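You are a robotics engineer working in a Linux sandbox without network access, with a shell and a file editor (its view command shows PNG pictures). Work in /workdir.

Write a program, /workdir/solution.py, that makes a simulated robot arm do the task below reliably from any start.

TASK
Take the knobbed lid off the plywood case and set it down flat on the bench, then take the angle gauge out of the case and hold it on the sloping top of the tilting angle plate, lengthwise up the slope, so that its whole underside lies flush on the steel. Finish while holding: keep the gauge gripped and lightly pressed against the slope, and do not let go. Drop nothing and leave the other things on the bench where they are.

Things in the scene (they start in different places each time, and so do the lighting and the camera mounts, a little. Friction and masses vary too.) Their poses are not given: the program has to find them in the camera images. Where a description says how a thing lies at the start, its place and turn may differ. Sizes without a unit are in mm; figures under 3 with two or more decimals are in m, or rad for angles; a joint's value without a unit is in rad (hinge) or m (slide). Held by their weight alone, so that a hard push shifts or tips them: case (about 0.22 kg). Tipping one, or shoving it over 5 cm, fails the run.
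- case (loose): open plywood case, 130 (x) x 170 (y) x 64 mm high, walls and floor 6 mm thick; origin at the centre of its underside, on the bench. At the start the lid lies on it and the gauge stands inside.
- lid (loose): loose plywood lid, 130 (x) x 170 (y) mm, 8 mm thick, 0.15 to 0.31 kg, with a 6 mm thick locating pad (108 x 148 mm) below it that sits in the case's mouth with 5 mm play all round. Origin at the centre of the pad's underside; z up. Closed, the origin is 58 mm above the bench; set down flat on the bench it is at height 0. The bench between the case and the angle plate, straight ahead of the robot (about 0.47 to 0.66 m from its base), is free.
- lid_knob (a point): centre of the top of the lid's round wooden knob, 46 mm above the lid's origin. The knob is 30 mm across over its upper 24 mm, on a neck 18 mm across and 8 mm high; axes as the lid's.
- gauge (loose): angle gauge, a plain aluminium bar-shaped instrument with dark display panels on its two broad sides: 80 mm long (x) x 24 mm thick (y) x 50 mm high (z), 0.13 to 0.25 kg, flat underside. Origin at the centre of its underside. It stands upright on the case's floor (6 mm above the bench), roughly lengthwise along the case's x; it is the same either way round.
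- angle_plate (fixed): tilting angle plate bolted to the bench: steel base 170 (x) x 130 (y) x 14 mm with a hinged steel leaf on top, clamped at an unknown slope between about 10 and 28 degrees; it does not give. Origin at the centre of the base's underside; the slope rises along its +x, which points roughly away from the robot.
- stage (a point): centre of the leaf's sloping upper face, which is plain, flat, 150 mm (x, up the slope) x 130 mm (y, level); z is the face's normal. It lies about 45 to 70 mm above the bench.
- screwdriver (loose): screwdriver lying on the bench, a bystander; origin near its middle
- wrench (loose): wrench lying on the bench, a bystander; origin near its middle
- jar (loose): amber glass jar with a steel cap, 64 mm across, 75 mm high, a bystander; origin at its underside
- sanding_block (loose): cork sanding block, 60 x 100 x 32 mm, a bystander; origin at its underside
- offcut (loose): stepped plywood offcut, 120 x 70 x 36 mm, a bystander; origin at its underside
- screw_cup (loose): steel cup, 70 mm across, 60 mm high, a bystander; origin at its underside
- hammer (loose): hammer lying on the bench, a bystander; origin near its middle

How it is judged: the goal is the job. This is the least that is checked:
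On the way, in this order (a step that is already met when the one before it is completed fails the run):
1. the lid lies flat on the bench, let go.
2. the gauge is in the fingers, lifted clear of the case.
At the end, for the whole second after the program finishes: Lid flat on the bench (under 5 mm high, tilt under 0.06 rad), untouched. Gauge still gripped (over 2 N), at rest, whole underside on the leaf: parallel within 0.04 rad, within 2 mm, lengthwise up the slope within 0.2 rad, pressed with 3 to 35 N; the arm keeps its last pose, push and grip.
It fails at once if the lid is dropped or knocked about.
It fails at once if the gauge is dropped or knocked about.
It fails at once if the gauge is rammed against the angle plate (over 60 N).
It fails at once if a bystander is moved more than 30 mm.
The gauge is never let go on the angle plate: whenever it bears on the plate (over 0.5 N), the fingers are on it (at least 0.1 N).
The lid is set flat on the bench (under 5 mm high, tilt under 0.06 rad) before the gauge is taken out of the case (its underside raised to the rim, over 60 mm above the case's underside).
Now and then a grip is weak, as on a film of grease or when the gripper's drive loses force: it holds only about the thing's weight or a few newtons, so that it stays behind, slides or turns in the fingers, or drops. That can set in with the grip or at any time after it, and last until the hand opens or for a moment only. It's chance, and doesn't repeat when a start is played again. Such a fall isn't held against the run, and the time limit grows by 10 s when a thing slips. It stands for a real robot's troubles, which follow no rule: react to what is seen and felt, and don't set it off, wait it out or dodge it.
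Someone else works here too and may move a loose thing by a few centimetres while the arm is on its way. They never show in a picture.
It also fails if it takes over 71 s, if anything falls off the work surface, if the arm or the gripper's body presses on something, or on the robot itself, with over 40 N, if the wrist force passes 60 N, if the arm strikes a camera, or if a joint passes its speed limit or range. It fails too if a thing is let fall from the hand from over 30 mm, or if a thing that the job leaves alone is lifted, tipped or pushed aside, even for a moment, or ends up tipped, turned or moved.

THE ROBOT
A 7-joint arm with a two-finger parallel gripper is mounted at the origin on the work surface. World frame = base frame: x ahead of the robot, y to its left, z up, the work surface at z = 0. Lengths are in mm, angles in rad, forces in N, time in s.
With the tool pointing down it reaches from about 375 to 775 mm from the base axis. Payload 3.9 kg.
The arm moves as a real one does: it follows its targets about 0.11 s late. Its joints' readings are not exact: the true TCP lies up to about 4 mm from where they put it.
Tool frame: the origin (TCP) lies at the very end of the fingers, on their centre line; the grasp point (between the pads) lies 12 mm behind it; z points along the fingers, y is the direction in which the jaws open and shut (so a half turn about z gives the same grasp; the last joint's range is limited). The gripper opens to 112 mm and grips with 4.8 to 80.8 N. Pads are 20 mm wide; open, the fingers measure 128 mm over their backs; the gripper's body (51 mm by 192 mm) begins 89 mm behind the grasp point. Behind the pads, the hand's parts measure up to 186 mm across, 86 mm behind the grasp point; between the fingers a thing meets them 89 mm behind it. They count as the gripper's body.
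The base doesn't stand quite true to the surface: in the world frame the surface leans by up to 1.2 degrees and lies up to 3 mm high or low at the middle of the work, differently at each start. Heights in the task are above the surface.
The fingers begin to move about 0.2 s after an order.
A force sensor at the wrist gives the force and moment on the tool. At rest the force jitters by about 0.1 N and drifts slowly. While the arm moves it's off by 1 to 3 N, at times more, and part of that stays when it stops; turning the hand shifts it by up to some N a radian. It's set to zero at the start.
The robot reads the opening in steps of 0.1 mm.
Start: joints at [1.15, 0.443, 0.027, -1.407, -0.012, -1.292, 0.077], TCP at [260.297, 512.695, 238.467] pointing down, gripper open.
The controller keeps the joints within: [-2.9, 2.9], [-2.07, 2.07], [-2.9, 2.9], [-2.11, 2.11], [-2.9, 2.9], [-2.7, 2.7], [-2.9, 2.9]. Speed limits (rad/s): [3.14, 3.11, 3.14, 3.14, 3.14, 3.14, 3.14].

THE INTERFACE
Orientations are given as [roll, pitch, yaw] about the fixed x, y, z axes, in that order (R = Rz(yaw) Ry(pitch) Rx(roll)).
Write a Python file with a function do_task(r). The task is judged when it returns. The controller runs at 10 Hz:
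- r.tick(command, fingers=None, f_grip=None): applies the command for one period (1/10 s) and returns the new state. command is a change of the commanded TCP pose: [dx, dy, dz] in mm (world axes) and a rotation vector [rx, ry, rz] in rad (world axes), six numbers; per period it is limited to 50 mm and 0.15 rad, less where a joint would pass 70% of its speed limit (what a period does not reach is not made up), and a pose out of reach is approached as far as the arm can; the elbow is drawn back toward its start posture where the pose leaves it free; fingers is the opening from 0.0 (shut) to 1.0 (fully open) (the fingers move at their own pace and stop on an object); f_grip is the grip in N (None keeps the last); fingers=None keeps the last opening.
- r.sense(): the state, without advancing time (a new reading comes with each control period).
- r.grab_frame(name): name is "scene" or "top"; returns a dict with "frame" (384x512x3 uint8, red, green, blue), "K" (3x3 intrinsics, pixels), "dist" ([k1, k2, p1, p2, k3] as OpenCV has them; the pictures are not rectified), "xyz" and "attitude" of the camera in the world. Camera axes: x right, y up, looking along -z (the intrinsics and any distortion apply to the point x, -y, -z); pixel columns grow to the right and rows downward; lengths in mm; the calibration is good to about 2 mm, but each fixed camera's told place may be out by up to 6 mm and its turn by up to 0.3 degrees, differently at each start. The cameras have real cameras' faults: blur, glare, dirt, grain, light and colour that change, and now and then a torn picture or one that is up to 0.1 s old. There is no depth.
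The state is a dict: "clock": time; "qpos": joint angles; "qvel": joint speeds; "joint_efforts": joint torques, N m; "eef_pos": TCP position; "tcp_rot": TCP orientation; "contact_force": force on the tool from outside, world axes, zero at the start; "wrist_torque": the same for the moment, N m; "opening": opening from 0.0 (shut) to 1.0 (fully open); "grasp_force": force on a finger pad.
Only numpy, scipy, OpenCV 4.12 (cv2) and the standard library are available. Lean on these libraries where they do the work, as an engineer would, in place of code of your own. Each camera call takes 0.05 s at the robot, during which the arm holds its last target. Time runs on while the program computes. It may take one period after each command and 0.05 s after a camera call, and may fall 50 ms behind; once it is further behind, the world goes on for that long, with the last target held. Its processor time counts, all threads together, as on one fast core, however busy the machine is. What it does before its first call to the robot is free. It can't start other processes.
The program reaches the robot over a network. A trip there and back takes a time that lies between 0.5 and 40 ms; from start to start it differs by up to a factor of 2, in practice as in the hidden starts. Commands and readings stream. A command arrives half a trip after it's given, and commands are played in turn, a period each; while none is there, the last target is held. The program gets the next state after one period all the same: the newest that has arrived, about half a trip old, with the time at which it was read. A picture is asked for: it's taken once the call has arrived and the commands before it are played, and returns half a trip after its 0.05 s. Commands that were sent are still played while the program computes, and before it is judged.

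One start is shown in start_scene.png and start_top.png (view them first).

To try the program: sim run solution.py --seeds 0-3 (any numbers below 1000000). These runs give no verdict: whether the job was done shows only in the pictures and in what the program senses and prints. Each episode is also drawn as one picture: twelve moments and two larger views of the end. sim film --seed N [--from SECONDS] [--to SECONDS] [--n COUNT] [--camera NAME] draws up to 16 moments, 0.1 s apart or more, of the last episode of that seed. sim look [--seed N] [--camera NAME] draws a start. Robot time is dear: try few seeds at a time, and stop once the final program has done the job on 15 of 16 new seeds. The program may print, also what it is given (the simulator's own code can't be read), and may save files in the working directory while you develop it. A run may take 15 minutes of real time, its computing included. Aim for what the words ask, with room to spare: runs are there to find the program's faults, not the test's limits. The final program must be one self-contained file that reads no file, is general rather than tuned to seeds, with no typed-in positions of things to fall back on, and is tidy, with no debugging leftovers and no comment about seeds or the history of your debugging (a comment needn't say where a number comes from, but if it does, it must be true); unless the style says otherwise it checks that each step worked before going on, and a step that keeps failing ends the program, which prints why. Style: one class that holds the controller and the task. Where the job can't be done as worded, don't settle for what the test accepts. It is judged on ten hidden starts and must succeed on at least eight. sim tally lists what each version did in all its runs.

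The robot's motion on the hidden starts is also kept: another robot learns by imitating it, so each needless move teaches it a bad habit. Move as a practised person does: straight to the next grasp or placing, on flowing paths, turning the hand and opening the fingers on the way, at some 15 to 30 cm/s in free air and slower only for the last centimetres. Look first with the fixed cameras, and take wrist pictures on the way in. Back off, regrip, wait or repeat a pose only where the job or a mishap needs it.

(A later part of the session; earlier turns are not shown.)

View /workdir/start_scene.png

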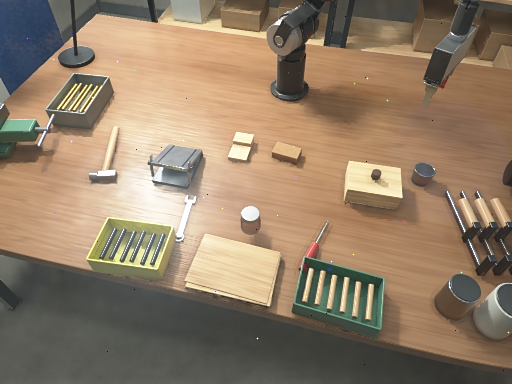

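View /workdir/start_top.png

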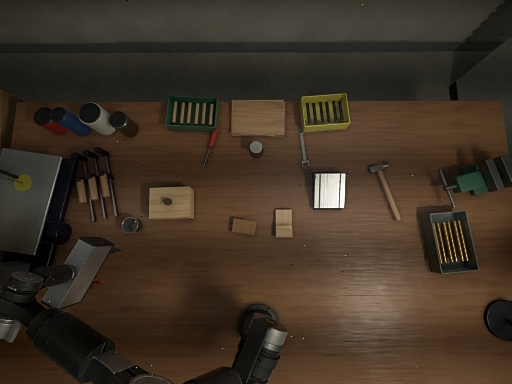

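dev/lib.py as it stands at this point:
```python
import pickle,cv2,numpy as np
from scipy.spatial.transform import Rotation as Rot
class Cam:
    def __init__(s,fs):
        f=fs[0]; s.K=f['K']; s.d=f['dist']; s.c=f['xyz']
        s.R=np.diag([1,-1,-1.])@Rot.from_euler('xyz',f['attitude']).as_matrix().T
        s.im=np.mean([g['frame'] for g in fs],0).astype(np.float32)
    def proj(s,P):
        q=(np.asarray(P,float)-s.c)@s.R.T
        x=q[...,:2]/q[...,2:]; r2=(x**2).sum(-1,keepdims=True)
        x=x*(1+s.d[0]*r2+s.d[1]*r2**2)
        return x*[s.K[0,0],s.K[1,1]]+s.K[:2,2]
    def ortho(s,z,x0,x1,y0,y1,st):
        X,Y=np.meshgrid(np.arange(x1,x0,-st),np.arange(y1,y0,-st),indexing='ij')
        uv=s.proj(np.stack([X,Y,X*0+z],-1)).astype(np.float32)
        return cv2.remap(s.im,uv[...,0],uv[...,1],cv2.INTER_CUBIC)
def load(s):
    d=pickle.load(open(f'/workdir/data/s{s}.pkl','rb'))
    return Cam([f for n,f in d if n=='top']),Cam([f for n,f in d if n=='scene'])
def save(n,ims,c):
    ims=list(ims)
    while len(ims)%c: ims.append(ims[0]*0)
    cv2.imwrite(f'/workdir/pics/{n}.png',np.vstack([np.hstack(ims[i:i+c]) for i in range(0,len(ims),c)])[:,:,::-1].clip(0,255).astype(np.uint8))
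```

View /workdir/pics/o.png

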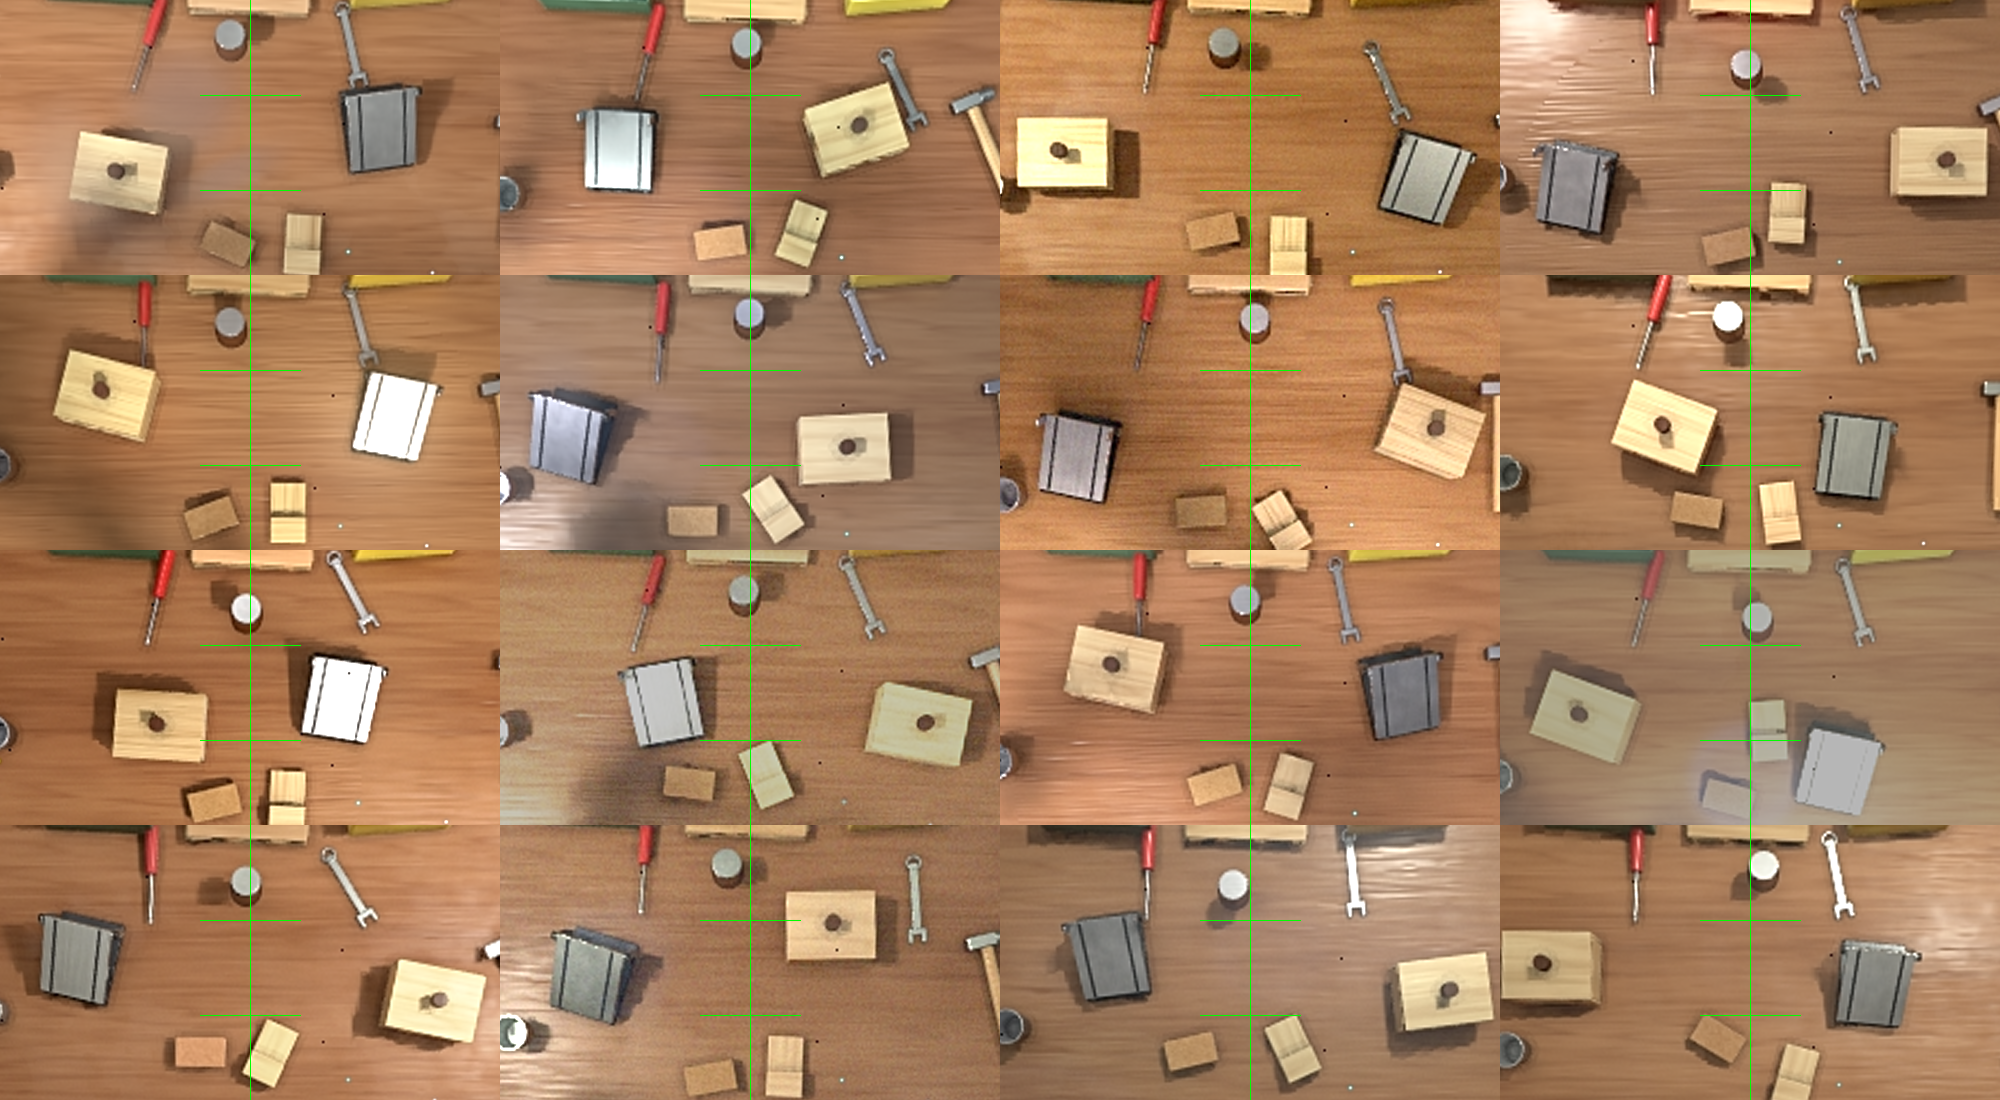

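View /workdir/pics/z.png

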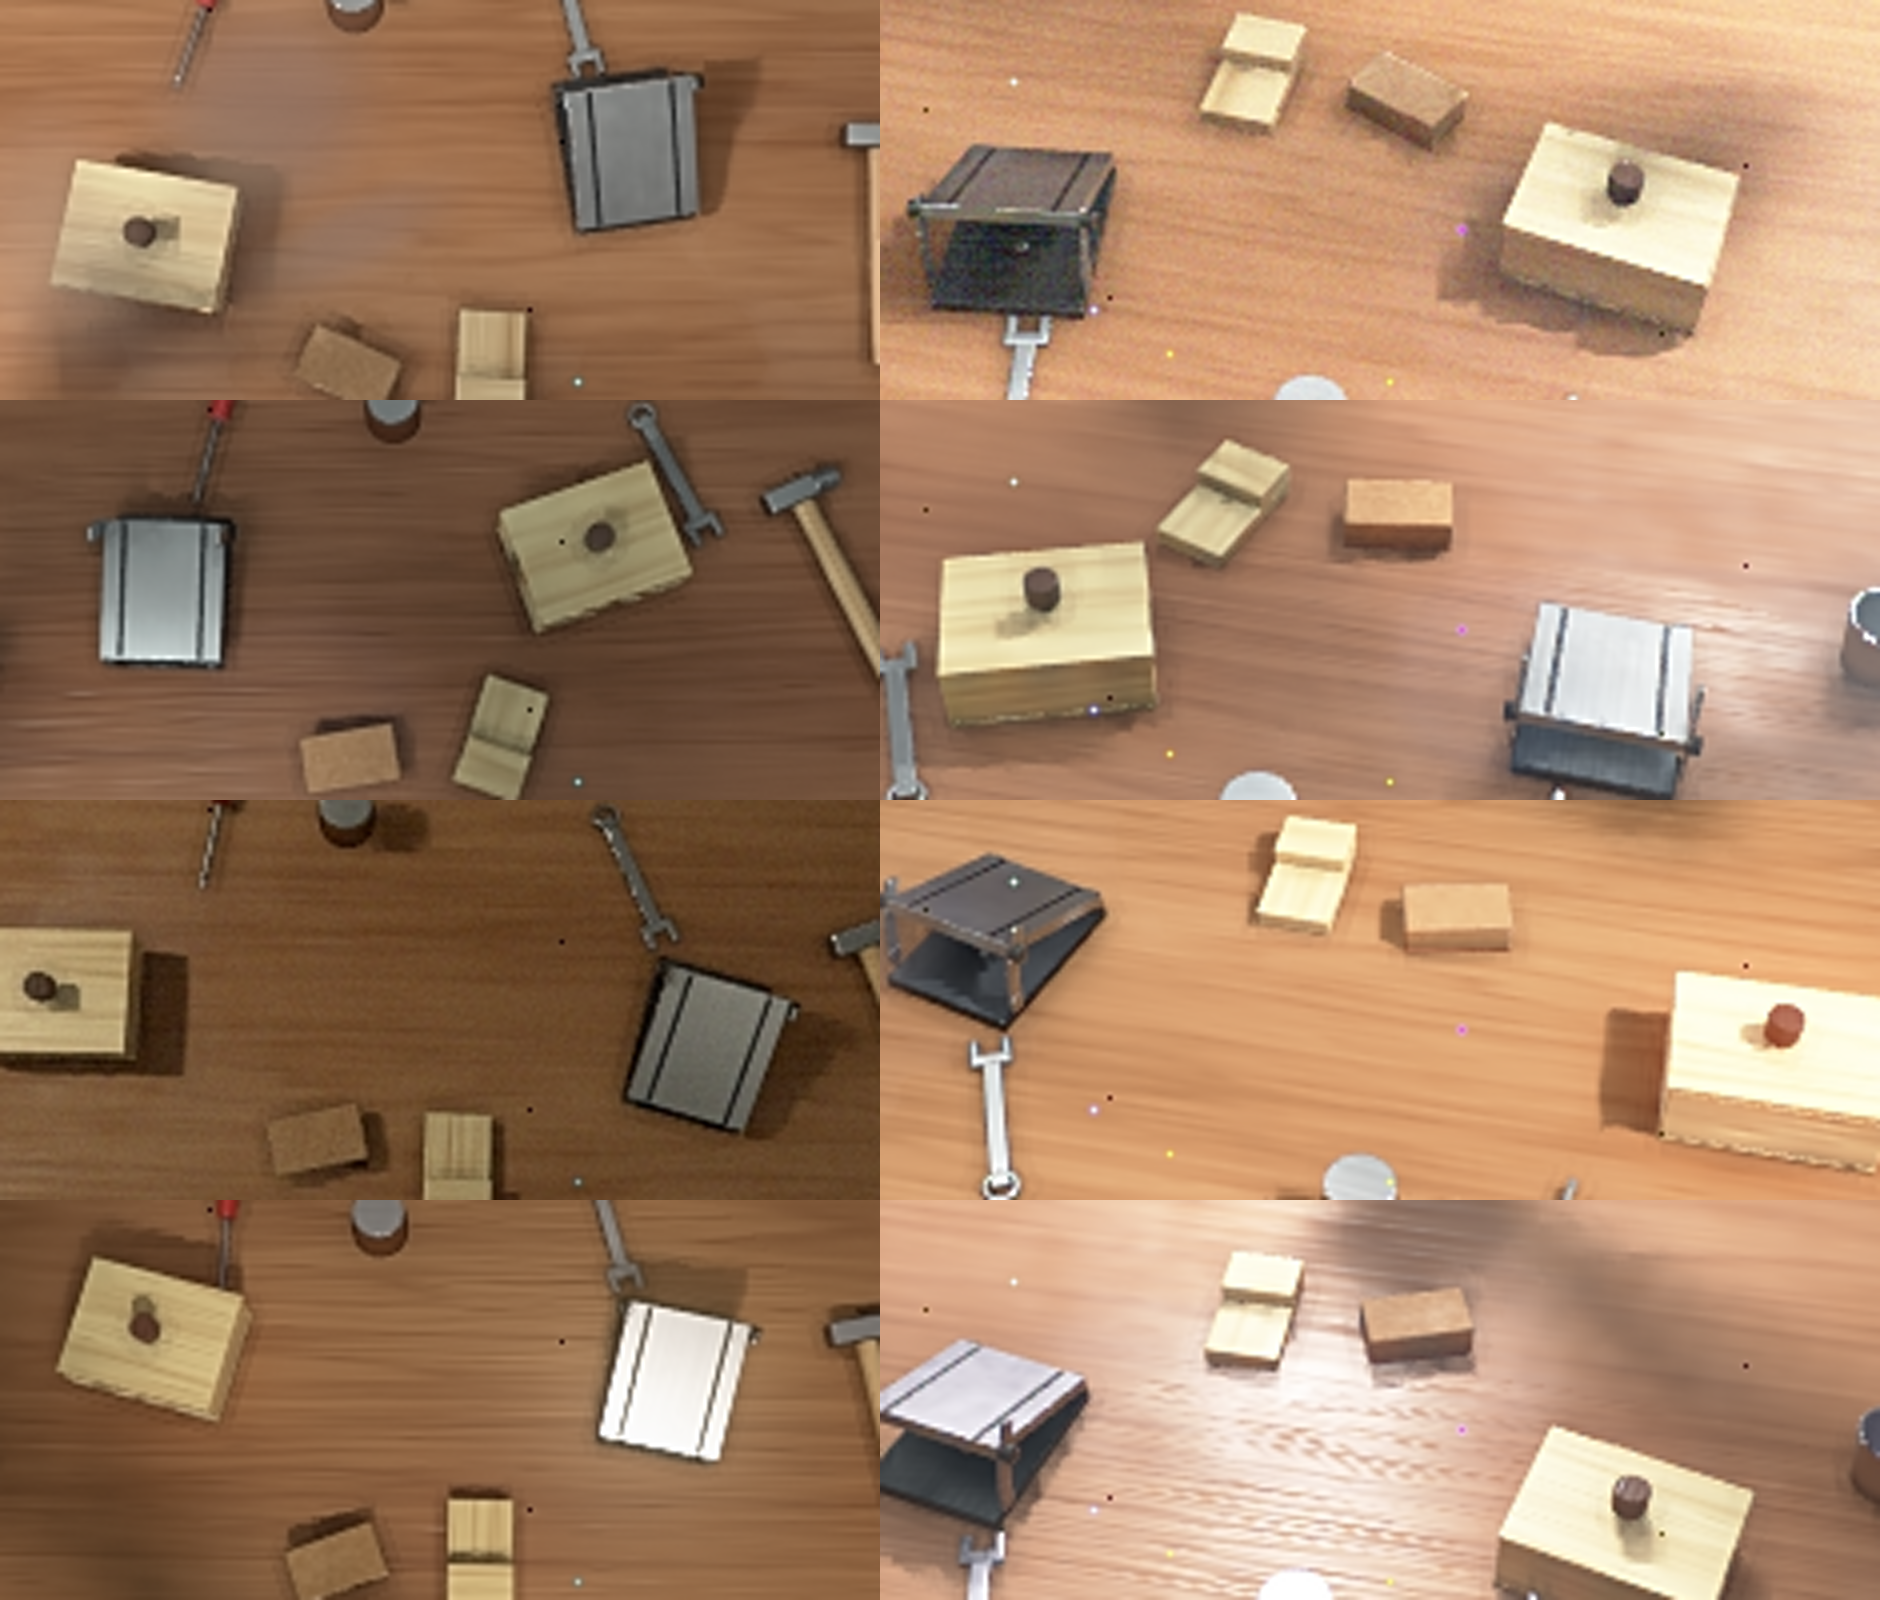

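```bash
cd /workdir/dev; cat > per.py <<'E'
import cv2, numpy as np, pickle, time
from types import SimpleNamespace as NS
from scipy.spatial.transform import Rotation as Rot
cv2.setNumThreads(1)
OPP=np.array([[1/3,1/3,1/3],[2,-2,0],[.7,.7,-1.4]],np.float32)
def view(fs):
    f=fs[0]
    rgb=np.mean([g['frame'] for g in fs],0,dtype=np.float32)
    return NS(K=f['K'],d=f['dist'],c=f['xyz'],R=np.diag([1,-1,-1.])@Rot.from_euler('xyz',f['attitude']).as_matrix().T,
              rgb=rgb,im=cv2.transform(cv2.log(rgb+15),OPP))
def load(s):
    d=pickle.load(open(f'/workdir/data/s{s}.pkl','rb'))
    return [view([f for n,f in d if n==k][:2]) for k in('top','scene')]
def proj(v,P):
    q=(P-v.c)@v.R.T
    x=q[...,:2]/q[...,2:]; r2=(x**2).sum(-1,keepdims=True)
    return x*(1+v.d[0]*r2+v.d[1]*r2**2)*[v.K[0,0],v.K[1,1]]+v.K[:2,2]
def samp(im,uv): return cv2.remap(im,uv.astype(np.float32),None,cv2.INTER_LINEAR,borderMode=cv2.BORDER_REPLICATE)
def grid(lo,hi,st):
    return np.stack(np.meshgrid(np.arange(lo[0],hi[0],st),np.arange(lo[1],hi[1],st),indexing='ij'),-1)
def ortho(v,G,z): return samp(v.im,proj(v,np.dstack([G,np.full(G.shape[:2],z)])))
def rect(a,b,z=0):
    c=np.array([[a,b,z],[-a,b,z],[-a,-b,z],[a,-b,z]],float); return np.stack([c,np.roll(c,-1,0)],1)
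def field(o):
    o=cv2.GaussianBlur(o,(0,0),.7)
    gx,gy=cv2.Sobel(o,-1,0,1,scale=1/8),cv2.Sobel(o,-1,1,0,scale=1/8)
    xx,yy,xy=(gx*gx).sum(2),(gy*gy).sum(2),(gx*gy).sum(2)
    return np.dstack([xx-yy,2*xy])/(xx+yy+.05**2)[...,None]
def search(views,segs,z,lo,hi,yaws,st=4,n=4):
    G=grid(lo,hi,st); F=sum(field(ortho(v,G,z)) for v in views)/len(views)
    h=int(np.linalg.norm(segs[...,:2],axis=-1).max()/st)+2
    S=[]
    for a in yaws:
        T=np.zeros((2*h+1,2*h+1,2),np.float32); R=Rot.from_euler('z',a).as_matrix()[:2,:2]
        for p,q in segs[...,:2]@R.T/st+h:
            t=2*np.arctan2(*(q-p)[::-1])
            cv2.line(T,tuple((p[::-1]*16).astype(int)),tuple((q[::-1]*16).astype(int)),(-np.cos(t),-np.sin(t)),1,8,4)
        T/=(T*T).sum()
        S.append(sum(cv2.filter2D(F[...,k],-1,T[...,k],borderType=cv2.BORDER_CONSTANT) for k in(0,1)))
    S=np.array(S); B=S.max(0); out=[]
    for _ in range(n):
        i,j=np.unravel_index(B.argmax(),B.shape); out.append((*G[i,j],yaws[S[:,i,j].argmax()],B[i,j]))
        cv2.circle(B,(int(j),int(i)),int(20/st),-1,-1)
    return np.array(out)
if __name__=='__main__':
    np.set_printoptions(precision=2,suppress=True,linewidth=200)
    for s in range(16):
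        V=load(s); t=time.time()
        a=search(V,rect(65,85),72,(280,-600),(850,600),np.arange(-.8,.81,.07),n=3)
        leaf=np.concatenate([rect(70,65),rect(70,42)[[0,2]]])
        b=search(V[:1],leaf,57,(280,-600),(850,600),np.arange(-.8,.81,.07),n=3)
        print(s,a.ravel(),'\n   ',b.ravel(),time.time()-t)
E
python per.py
```

```text
0 [476.   256.    -0.17   0.59 500.   252.    -0.17   0.58 524.   248.    -0.17   0.42] 
    [ 588.   -260.      0.11    0.75  568.   -256.      0.04    0.54  584.   -240.      0.18    0.51] 0.2848978042602539
1 [ 596.   -216.      0.32    0.66  588.   -196.      0.32    0.46  600.   -236.      0.32    0.36] 
    [548.   264.    -0.03   0.74 528.   252.    -0.03   0.55 548.   240.    -0.03   0.52] 0.2701296806335449
2 [536.   364.     0.04   0.74 516.   368.    -0.03   0.41 580.   364.    -0.03   0.39] 
    [ 492.   -340.     -0.38    0.73  472.   -332.     -0.38    0.53  512.   -348.     -0.45    0.48] 0.27278971672058105
3 [ 528.   -368.     -0.03    0.73  524.   -344.      0.04    0.45  524.   -388.     -0.03    0.41] 
    [472.   344.    -0.17   0.71 452.   348.    -0.17   0.51 492.   340.    -0.17   0.49] 0.26972103118896484
4 [600.   280.    -0.24   0.82 604.   300.    -0.24   0.42 592.   260.    -0.31   0.4 ] 
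    [ 564.   -284.     -0.24    0.69  544.   -272.     -0.24    0.5   568.   -264.     -0.24    0.46] 0.2752976417541504
5 [ 500.   -184.      0.04    0.83  504.   -228.      0.04    0.47  504.   -204.      0.04    0.44] 
    [520.   364.    -0.17   0.7  512.   344.    -0.24   0.57 540.   360.    -0.03   0.46] 0.2710835933685303
6 [ 540.   -352.     -0.38    0.78  520.   -348.     -0.38    0.44  528.   -380.     -0.38    0.41] 
    [484.   340.    -0.17   0.77 480.   320.    -0.17   0.49 504.   336.    -0.1    0.48] 0.27854490280151367
7 [528.   172.    -0.31   0.64 548.   164.    -0.31   0.54 568.   156.    -0.38   0.37] 
    [ 484.   -208.     -0.1     0.73  464.   -204.     -0.17    0.54  504.   -200.     -0.1     0.53] 0.27732181549072266
8 [500.   176.    -0.03   0.78 524.   176.    -0.03   0.44 504.   216.    -0.1    0.35] 
    [ 548.   -180.     -0.17    0.78  552.   -152.     -0.17    0.5   544.   -204.     -0.17    0.48] 0.27657246589660645
9 [ 496.   -328.     -0.17    0.76  500.   -304.     -0.17    0.44  504.   -284.     -0.17    0.4 ] 
    [540.   176.     0.18   0.66 520.   168.     0.25   0.46 560.   168.     0.18   0.46] 0.2755427360534668
10 [608.   268.    -0.17   0.82 604.   240.    -0.17   0.42 612.   288.    -0.24   0.38] 
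    [ 552.   -300.      0.11    0.73  548.   -280.      0.18    0.48  564.   -436.     -0.03    0.48] 0.2693634033203125
11 [516.   324.    -0.31   0.75 508.   304.    -0.38   0.41 540.   316.    -0.31   0.4 ] 
    [ 404.   -172.     -0.24    0.45  408.   -148.     -0.17    0.33  440.   -512.      0.18    0.3 ] 0.27312731742858887
12 [ 496.   -360.     -0.17    0.84  500.   -340.     -0.17    0.45  516.   -364.     -0.17    0.39] 
    [576.   344.    -0.17   0.77 572.   320.    -0.17   0.57 556.   340.    -0.1    0.52] 0.2747018337249756
13 [ 640.   -156.      0.04    0.79  636.   -200.     -0.03    0.39  640.   -180.      0.04    0.37] 
    [540.   316.    -0.17   0.64 536.   296.    -0.17   0.51 560.   320.    -0.24   0.45] 0.2790379524230957
14 [ 516.   -376.      0.11    0.86  512.   -356.      0.11    0.45  520.   -436.      0.11    0.43] 
    [584.   272.     0.18   0.67 564.   268.     0.18   0.56 604.   276.     0.25   0.46] 0.28490543365478516
15 [564.   392.     0.04   0.79 560.   372.    -0.03   0.51 564.   420.     0.04   0.45] 
    [ 524.   -244.     -0.1     0.67  504.   -236.     -0.17    0.54  544.   -240.     -0.03    0.44] 0.282012939453125
```

```bash
cd /workdir/dev; cat > per2.py <<'E'
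from per import *
from scipy.optimize import least_squares
def rot(p): return Rot.from_euler('xyz',p[3:6]).as_matrix()
def split(segs,n):
    t=np.linspace(0.04,.96,n+1)[None,:,None]; P=segs[:,:1]*(1-t)+segs[:,1:]*t
    return np.stack([P[:,:-1],P[:,1:]],2).reshape(-1,2,3)
def knob(eye):
    a=np.linspace(0,2*np.pi,11)+np.arctan2(eye[1],eye[0])+np.pi/2
    P=np.c_[15.4*np.cos(a),15.4*np.sin(a),0*a]; S=np.stack([P[:-1],P[1:]],1)
    S[:5,:,2]=45; S[5:,:,2]=23
    return S
def lid(eye): 
    return np.concatenate([split(rect(65,85,14),3),knob(eye)]),np.zeros(22,bool)
LY=42
def leaf(eye):
    return np.concatenate([split(rect(75,65),3),split(rect(70,LY)[[0,2]],4)]),np.arange(20)>=12
def refine(views,model,pose,sig,reach=(3,2,1.2),dbg=None):
    pose=np.array(pose,float); x0=np.r_[pose,np.zeros(2*len(views))]; sg=np.r_[sig,np.ones(2*len(views))]; x=x0.copy()
    for rad in reach:
        obs=[];R=rot(x)
        for k,v in enumerate(views):
            S,ridge=model(R.T@(v.c-x[:3]))
            uv=proj(v,S@R.T+x[:3])+x[6+2*k:8+2*k]
            t=uv[:,1]-uv[:,0]; n=t[:,::-1]*[1,-1]/np.linalg.norm(t,axis=1,keepdims=True)
            s=np.arange(-rad-1.5,rad+1.51,.25)
            P=uv[:,None,None,0]+t[:,None,None]*np.linspace(.1,.9,7)[:,None,None]+n[:,None,None]*s[:,None]
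            I=samp(v.im,P.reshape(len(S),-1,2)).reshape(*P.shape[:3],3).mean(1)
            e=np.linalg.norm(I[:,9:-3]-I[:,3:-9],axis=2)[:,:] if 0 else np.linalg.norm(I[:,8:-4]-I[:,4:-8],axis=2)
            d=np.minimum(I[:,12:,0],I[:,:-12,0])*.5+(I[:,12:,0]+I[:,:-12,0])*.25-I[:,6:-6,0]
            e=np.where(ridge[:,None],d,e); s=s[6:-6]
            j=(e*np.exp(-.5*(s/rad)**2)).argmax(1); pk=e[np.arange(len(e)),j].clip(0)
            w=(e-.7*pk[:,None]).clip(0)*(abs(s-s[j,None])<1.1)+1e-9
            off=(w*s).sum(1)/w.sum(1)
            obs.append((S.mean(1),n,(n*uv.mean(1)).sum(1)+off,pk/(pk+.08),uv.mean(1)+n*off[:,None]))
        def res(x):
            R=rot(x)
            return np.concatenate([w*(((proj(v,M@R.T+x[:3])+x[6+2*k:8+2*k])*n).sum(1)-t)/.35 for k,(v,(M,n,t,w,_)) in enumerate(zip(views,obs))])
        r=res(x); J=np.array([(res(x+d)-r)/1e-4 for d in np.eye(len(x))*1e-4]).T
        dx=np.zeros(len(x))
        for _ in range(5):
            W=1/(1+((r+J@dx)/rad)**2)
            H=J.T@(J*W[:,None])+np.diag(sg**-2.)
            dx=-np.linalg.solve(H,J.T@(W*r)+(x-x0)/sg**2)
        x=x+dx
    r=res(x); w=np.concatenate([o[3] for o in obs])
    if dbg is not None: dbg+= [obs,x]
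    return x,(w*np.exp(-.5*(r/w.clip(1e-3)/1.5)**2)).mean(),np.sqrt(np.diag(np.linalg.inv(H)))
def draw(V,model,dbg,Z=5,h=36):
    obs,x=dbg;R=rot(x);out=[]
    for k,v in enumerate(V):
        c=proj(v,x[:3]).astype(int)-h
        im=cv2.resize(cv2.getRectSubPix(v.rgb,(2*h,2*h),tuple(c+h-.5)),None,fx=Z,fy=Z,interpolation=cv2.INTER_CUBIC); im*=130/im.mean()
        f=lambda p:tuple(((p-c+.5)*Z).astype(int))
        for a,b in proj(v,model(R.T@(v.c-x[:3]))[0]@R.T+x[:3])+x[6+2*k:8+2*k]: cv2.line(im,f(a),f(b),(0,255,0))
        for p in obs[k][4]: cv2.circle(im,f(p),2,(255,0,255),-1)
        out.append(im)
    return out
if __name__=='__main__':
    from lib import save
    np.set_printoptions(precision=3,suppress=True,linewidth=200); A=[];B=[]
    for s in range(16):
        V=load(s)
        a=search(V,rect(65,85),72,(280,-600),(850,600),np.arange(-.8,.81,.07),n=3)
        lf=np.concatenate([rect(70,65),rect(70,42)[[0,2]]])
        b=search(V[:1],lf,57,(280,-600),(850,600),np.arange(-.8,.81,.07),n=3)
        t=time.time();rs=[]
        for c in a:
            d=[];rs.append((*refine(V,lid,[c[0],c[1],58,0,0,c[2]],[20,20,4,.012,.012,.2],dbg=d),d))
        x,q,sd,d=max(rs,key=lambda r:r[1]); A+=draw(V,lid,d)
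        print(s,x,np.array([r[1] for r in rs]),(time.time()-t)/3);rs=[]
        for sl in np.radians([11,15,19,23,27]):
            c=b[0];d=[];rs.append((*refine(V,leaf,[c[0],c[1],33+75*np.sin(sl),0,-sl,c[2]],[20,20,5,.012,.2,.2],dbg=d),d))
        x,q,sd,d=max(rs,key=lambda r:r[1]); B+=draw(V,leaf,d)
        print('   ',x,np.array([r[1] for r in rs]),np.array([r[0][4] for r in rs]),sd[2:6],x[2]+75*np.sin(x[4]))
    save('a',A[:24],6);save('b',B[:24],6)
E
python per2.py
```

View /workdir/pics/a.png

View /workdir/pics/b.png

```text
0 [502.494 251.21   60.262   0.     -0.004  -0.188  -0.297   0.39   -0.457   0.185] [0.507 0.572 0.298] 0.006147940953572591
    [ 581.657 -256.579   71.709    0.      -0.405    0.111   -0.109   -0.145    0.139   -0.408] [0.526 0.547 0.58  0.678 0.684] [-0.189 -0.23  -0.298 -0.403 -0.405] [3.433 0.01  0.01  0.01 ] 42.18504195398104
1 [ 594.745 -213.284   56.799   -0.002    0.011    0.315   -1.337    1.583   -1.2      0.571] [0.755 0.539 0.397] 0.004915078481038411
    [551.879 265.677  44.087   0.002  -0.159  -0.06    1.067   0.652   0.744   1.11 ] [0.586 0.561 0.554 0.523 0.496] [-0.159 -0.214 -0.267 -0.337 -0.387] [3.476 0.011 0.011 0.01 ] 32.175472841944746
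2 [536.382 363.862  63.022   0.014   0.002  -0.001   0.565  -0.689   0.524  -0.843] [0.774 0.564 0.338] 0.0047906239827473955
    [ 489.444 -333.982   65.233    0.002   -0.373   -0.277    1.285    0.503    1.036    1.454] [0.698 0.707 0.717 0.713 0.721] [-0.326 -0.327 -0.327 -0.371 -0.373] [3.499 0.009 0.011 0.011] 37.90061598623394
3 [ 523.515 -370.833   55.24    -0.001   -0.007   -0.01     0.661    0.289    0.411    0.936] [0.761 0.416 0.627] 0.004808108011881511
    [475.538 350.448  54.314   0.003  -0.237  -0.208   0.37    1.031   0.152   1.138] [0.731 0.755 0.757 0.66  0.658] [-0.159 -0.236 -0.237 -0.322 -0.364] [3.436 0.01  0.01  0.008] 36.685508385836016
4 [603.645 279.862  62.17   -0.005   0.012  -0.243  -0.142  -0.452  -0.132  -1.104] [0.744 0.522 0.32 ] 0.00504295031229655
    [ 561.13  -283.244   69.092   -0.008   -0.326   -0.2     -0.933    0.229   -0.775   -0.429] [0.626 0.622 0.839 0.841 0.842] [-0.247 -0.241 -0.324 -0.325 -0.326] [3.401 0.008 0.009 0.009] 45.07763058327195
5 [ 501.833 -187.367   58.346    0.001    0.003    0.053   -0.813    0.693   -0.817    0.12 ] [0.689 0.326 0.55 ] 0.005150636037190755
    [514.484 358.517  65.441   0.001  -0.401  -0.236  -0.461  -0.412  -0.41   -0.38 ] [0.48  0.556 0.554 0.604 0.562] [-0.139 -0.294 -0.294 -0.401 -0.405] [3.467 0.01  0.009 0.011] 36.16894537944344
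6 [ 538.988 -353.643   57.647   -0.006    0.01    -0.36    -0.037    0.58    -0.125    0.43 ] [0.765 0.432 0.427] 0.004970550537109375
    [486.375 342.838  61.908   0.005  -0.236  -0.208   0.257   0.961   0.018   0.963] [0.722 0.766 0.774 0.778 0.723] [-0.162 -0.234 -0.235 -0.236 -0.288] [3.353 0.01  0.009 0.008] 44.34510453360899
7 [535.166 168.233  62.377   0.009  -0.     -0.347   1.     -0.901   0.876  -0.618] [0.785 0.581 0.359] 0.004965782165527344
    [ 483.285 -197.981   57.375    0.002   -0.236   -0.106    0.993   -0.086    0.941    0.205] [0.723 0.726 0.742 0.585 0.55 ] [-0.168 -0.169 -0.236 -0.252 -0.374] [3.418 0.01  0.011 0.009] 39.84511072732221
8 [500.474 178.3    56.905  -0.001   0.008  -0.062   0.113   0.959  -0.099   0.887] [0.726 0.542 0.361] 0.004907449086507161
    [ 550.632 -175.711   61.985   -0.006   -0.356   -0.162    0.25     1.026    0.069    1.296] [0.727 0.785 0.796 0.806 0.804] [-0.298 -0.355 -0.356 -0.356 -0.372] [3.404 0.009 0.009 0.01 ] 35.8427352356597
9 [ 495.713 -328.791   60.407   -0.006    0.007   -0.204    0.64    -0.54     0.53    -0.428] [0.745 0.303 0.26 ] 0.005068143208821614
    [541.895 171.548  61.184   0.003  -0.23    0.179   0.589   0.331   0.311   0.484] [0.802 0.818 0.822 0.824 0.775] [-0.152 -0.228 -0.229 -0.23  -0.33 ] [3.278 0.01  0.01  0.008] 44.10645833188209
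10 [611.286 266.984  58.979   0.004   0.007  -0.206   1.037   0.373   0.691   0.017] [0.743 0.324 0.293] 0.005052407582600911
    [ 553.916 -298.322   67.905    0.001   -0.455    0.195    0.867    0.405    0.668    0.754] [0.474 0.654 0.651 0.724 0.733] [-0.261 -0.395 -0.404 -0.455 -0.455] [3.486 0.009 0.009 0.01 ] 34.92320298549392
11 [515.637 322.764  55.628  -0.001   0.     -0.346  -0.553   0.538  -0.501   0.666] [0.75  0.375 0.327] 0.005106369654337565
    [ 408.647 -170.26    65.864   -0.005   -0.364   -0.228   -0.497    0.961   -0.612    1.166] [0.575 0.586 0.595 0.603 0.613] [-0.362 -0.363 -0.363 -0.364 -0.364] [3.654 0.009 0.009 0.013] 39.136944101561305
12 [ 494.552 -358.915   58.266   -0.011   -0.006   -0.207   -0.409    0.31    -0.529    0.212] [0.75  0.434 0.509] 0.004878679911295573
    [577.158 339.691  65.446   0.001  -0.458  -0.229  -0.409   1.106  -0.663   0.971] [0.62  0.692 0.697 0.745 0.752] [-0.37  -0.392 -0.393 -0.456 -0.458] [3.307 0.01  0.009 0.009] 32.30053226518636
13 [ 638.913 -156.753   60.724    0.       0.002    0.014   -0.114   -0.613    0.085   -0.493] [0.752 0.353 0.377] 0.00496363639831543
    [537.055 314.537  71.016   0.001  -0.403  -0.296  -0.836   0.335  -0.728  -0.066] [0.469 0.479 0.473 0.681 0.685] [-0.199 -0.197 -0.264 -0.402 -0.403] [3.427 0.01  0.008 0.01 ] 41.602793399114816
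14 [ 514.132 -376.774   58.028   -0.008    0.003    0.121    0.153    0.354    0.       0.397] [0.785 0.433 0.302] 0.00495147705078125
    [584.618 273.605  66.135   0.004  -0.382   0.128  -0.18    1.173  -0.347   0.999] [0.701 0.712 0.721 0.744 0.754] [-0.288 -0.289 -0.289 -0.382 -0.382] [3.347 0.01  0.009 0.009] 38.14498515867294
15 [563.026 392.298  59.243   0.012  -0.001  -0.003  -0.277  -0.012  -0.201   0.069] [0.737 0.399 0.353] 0.005105415980021159
    [ 520.834 -241.335   63.529    0.005   -0.504   -0.087    0.296    0.351    0.187    0.668] [0.448 0.632 0.61  0.612 0.717] [-0.298 -0.418 -0.426 -0.426 -0.504] [3.626 0.009 0.008 0.011] 27.304274864093586
```

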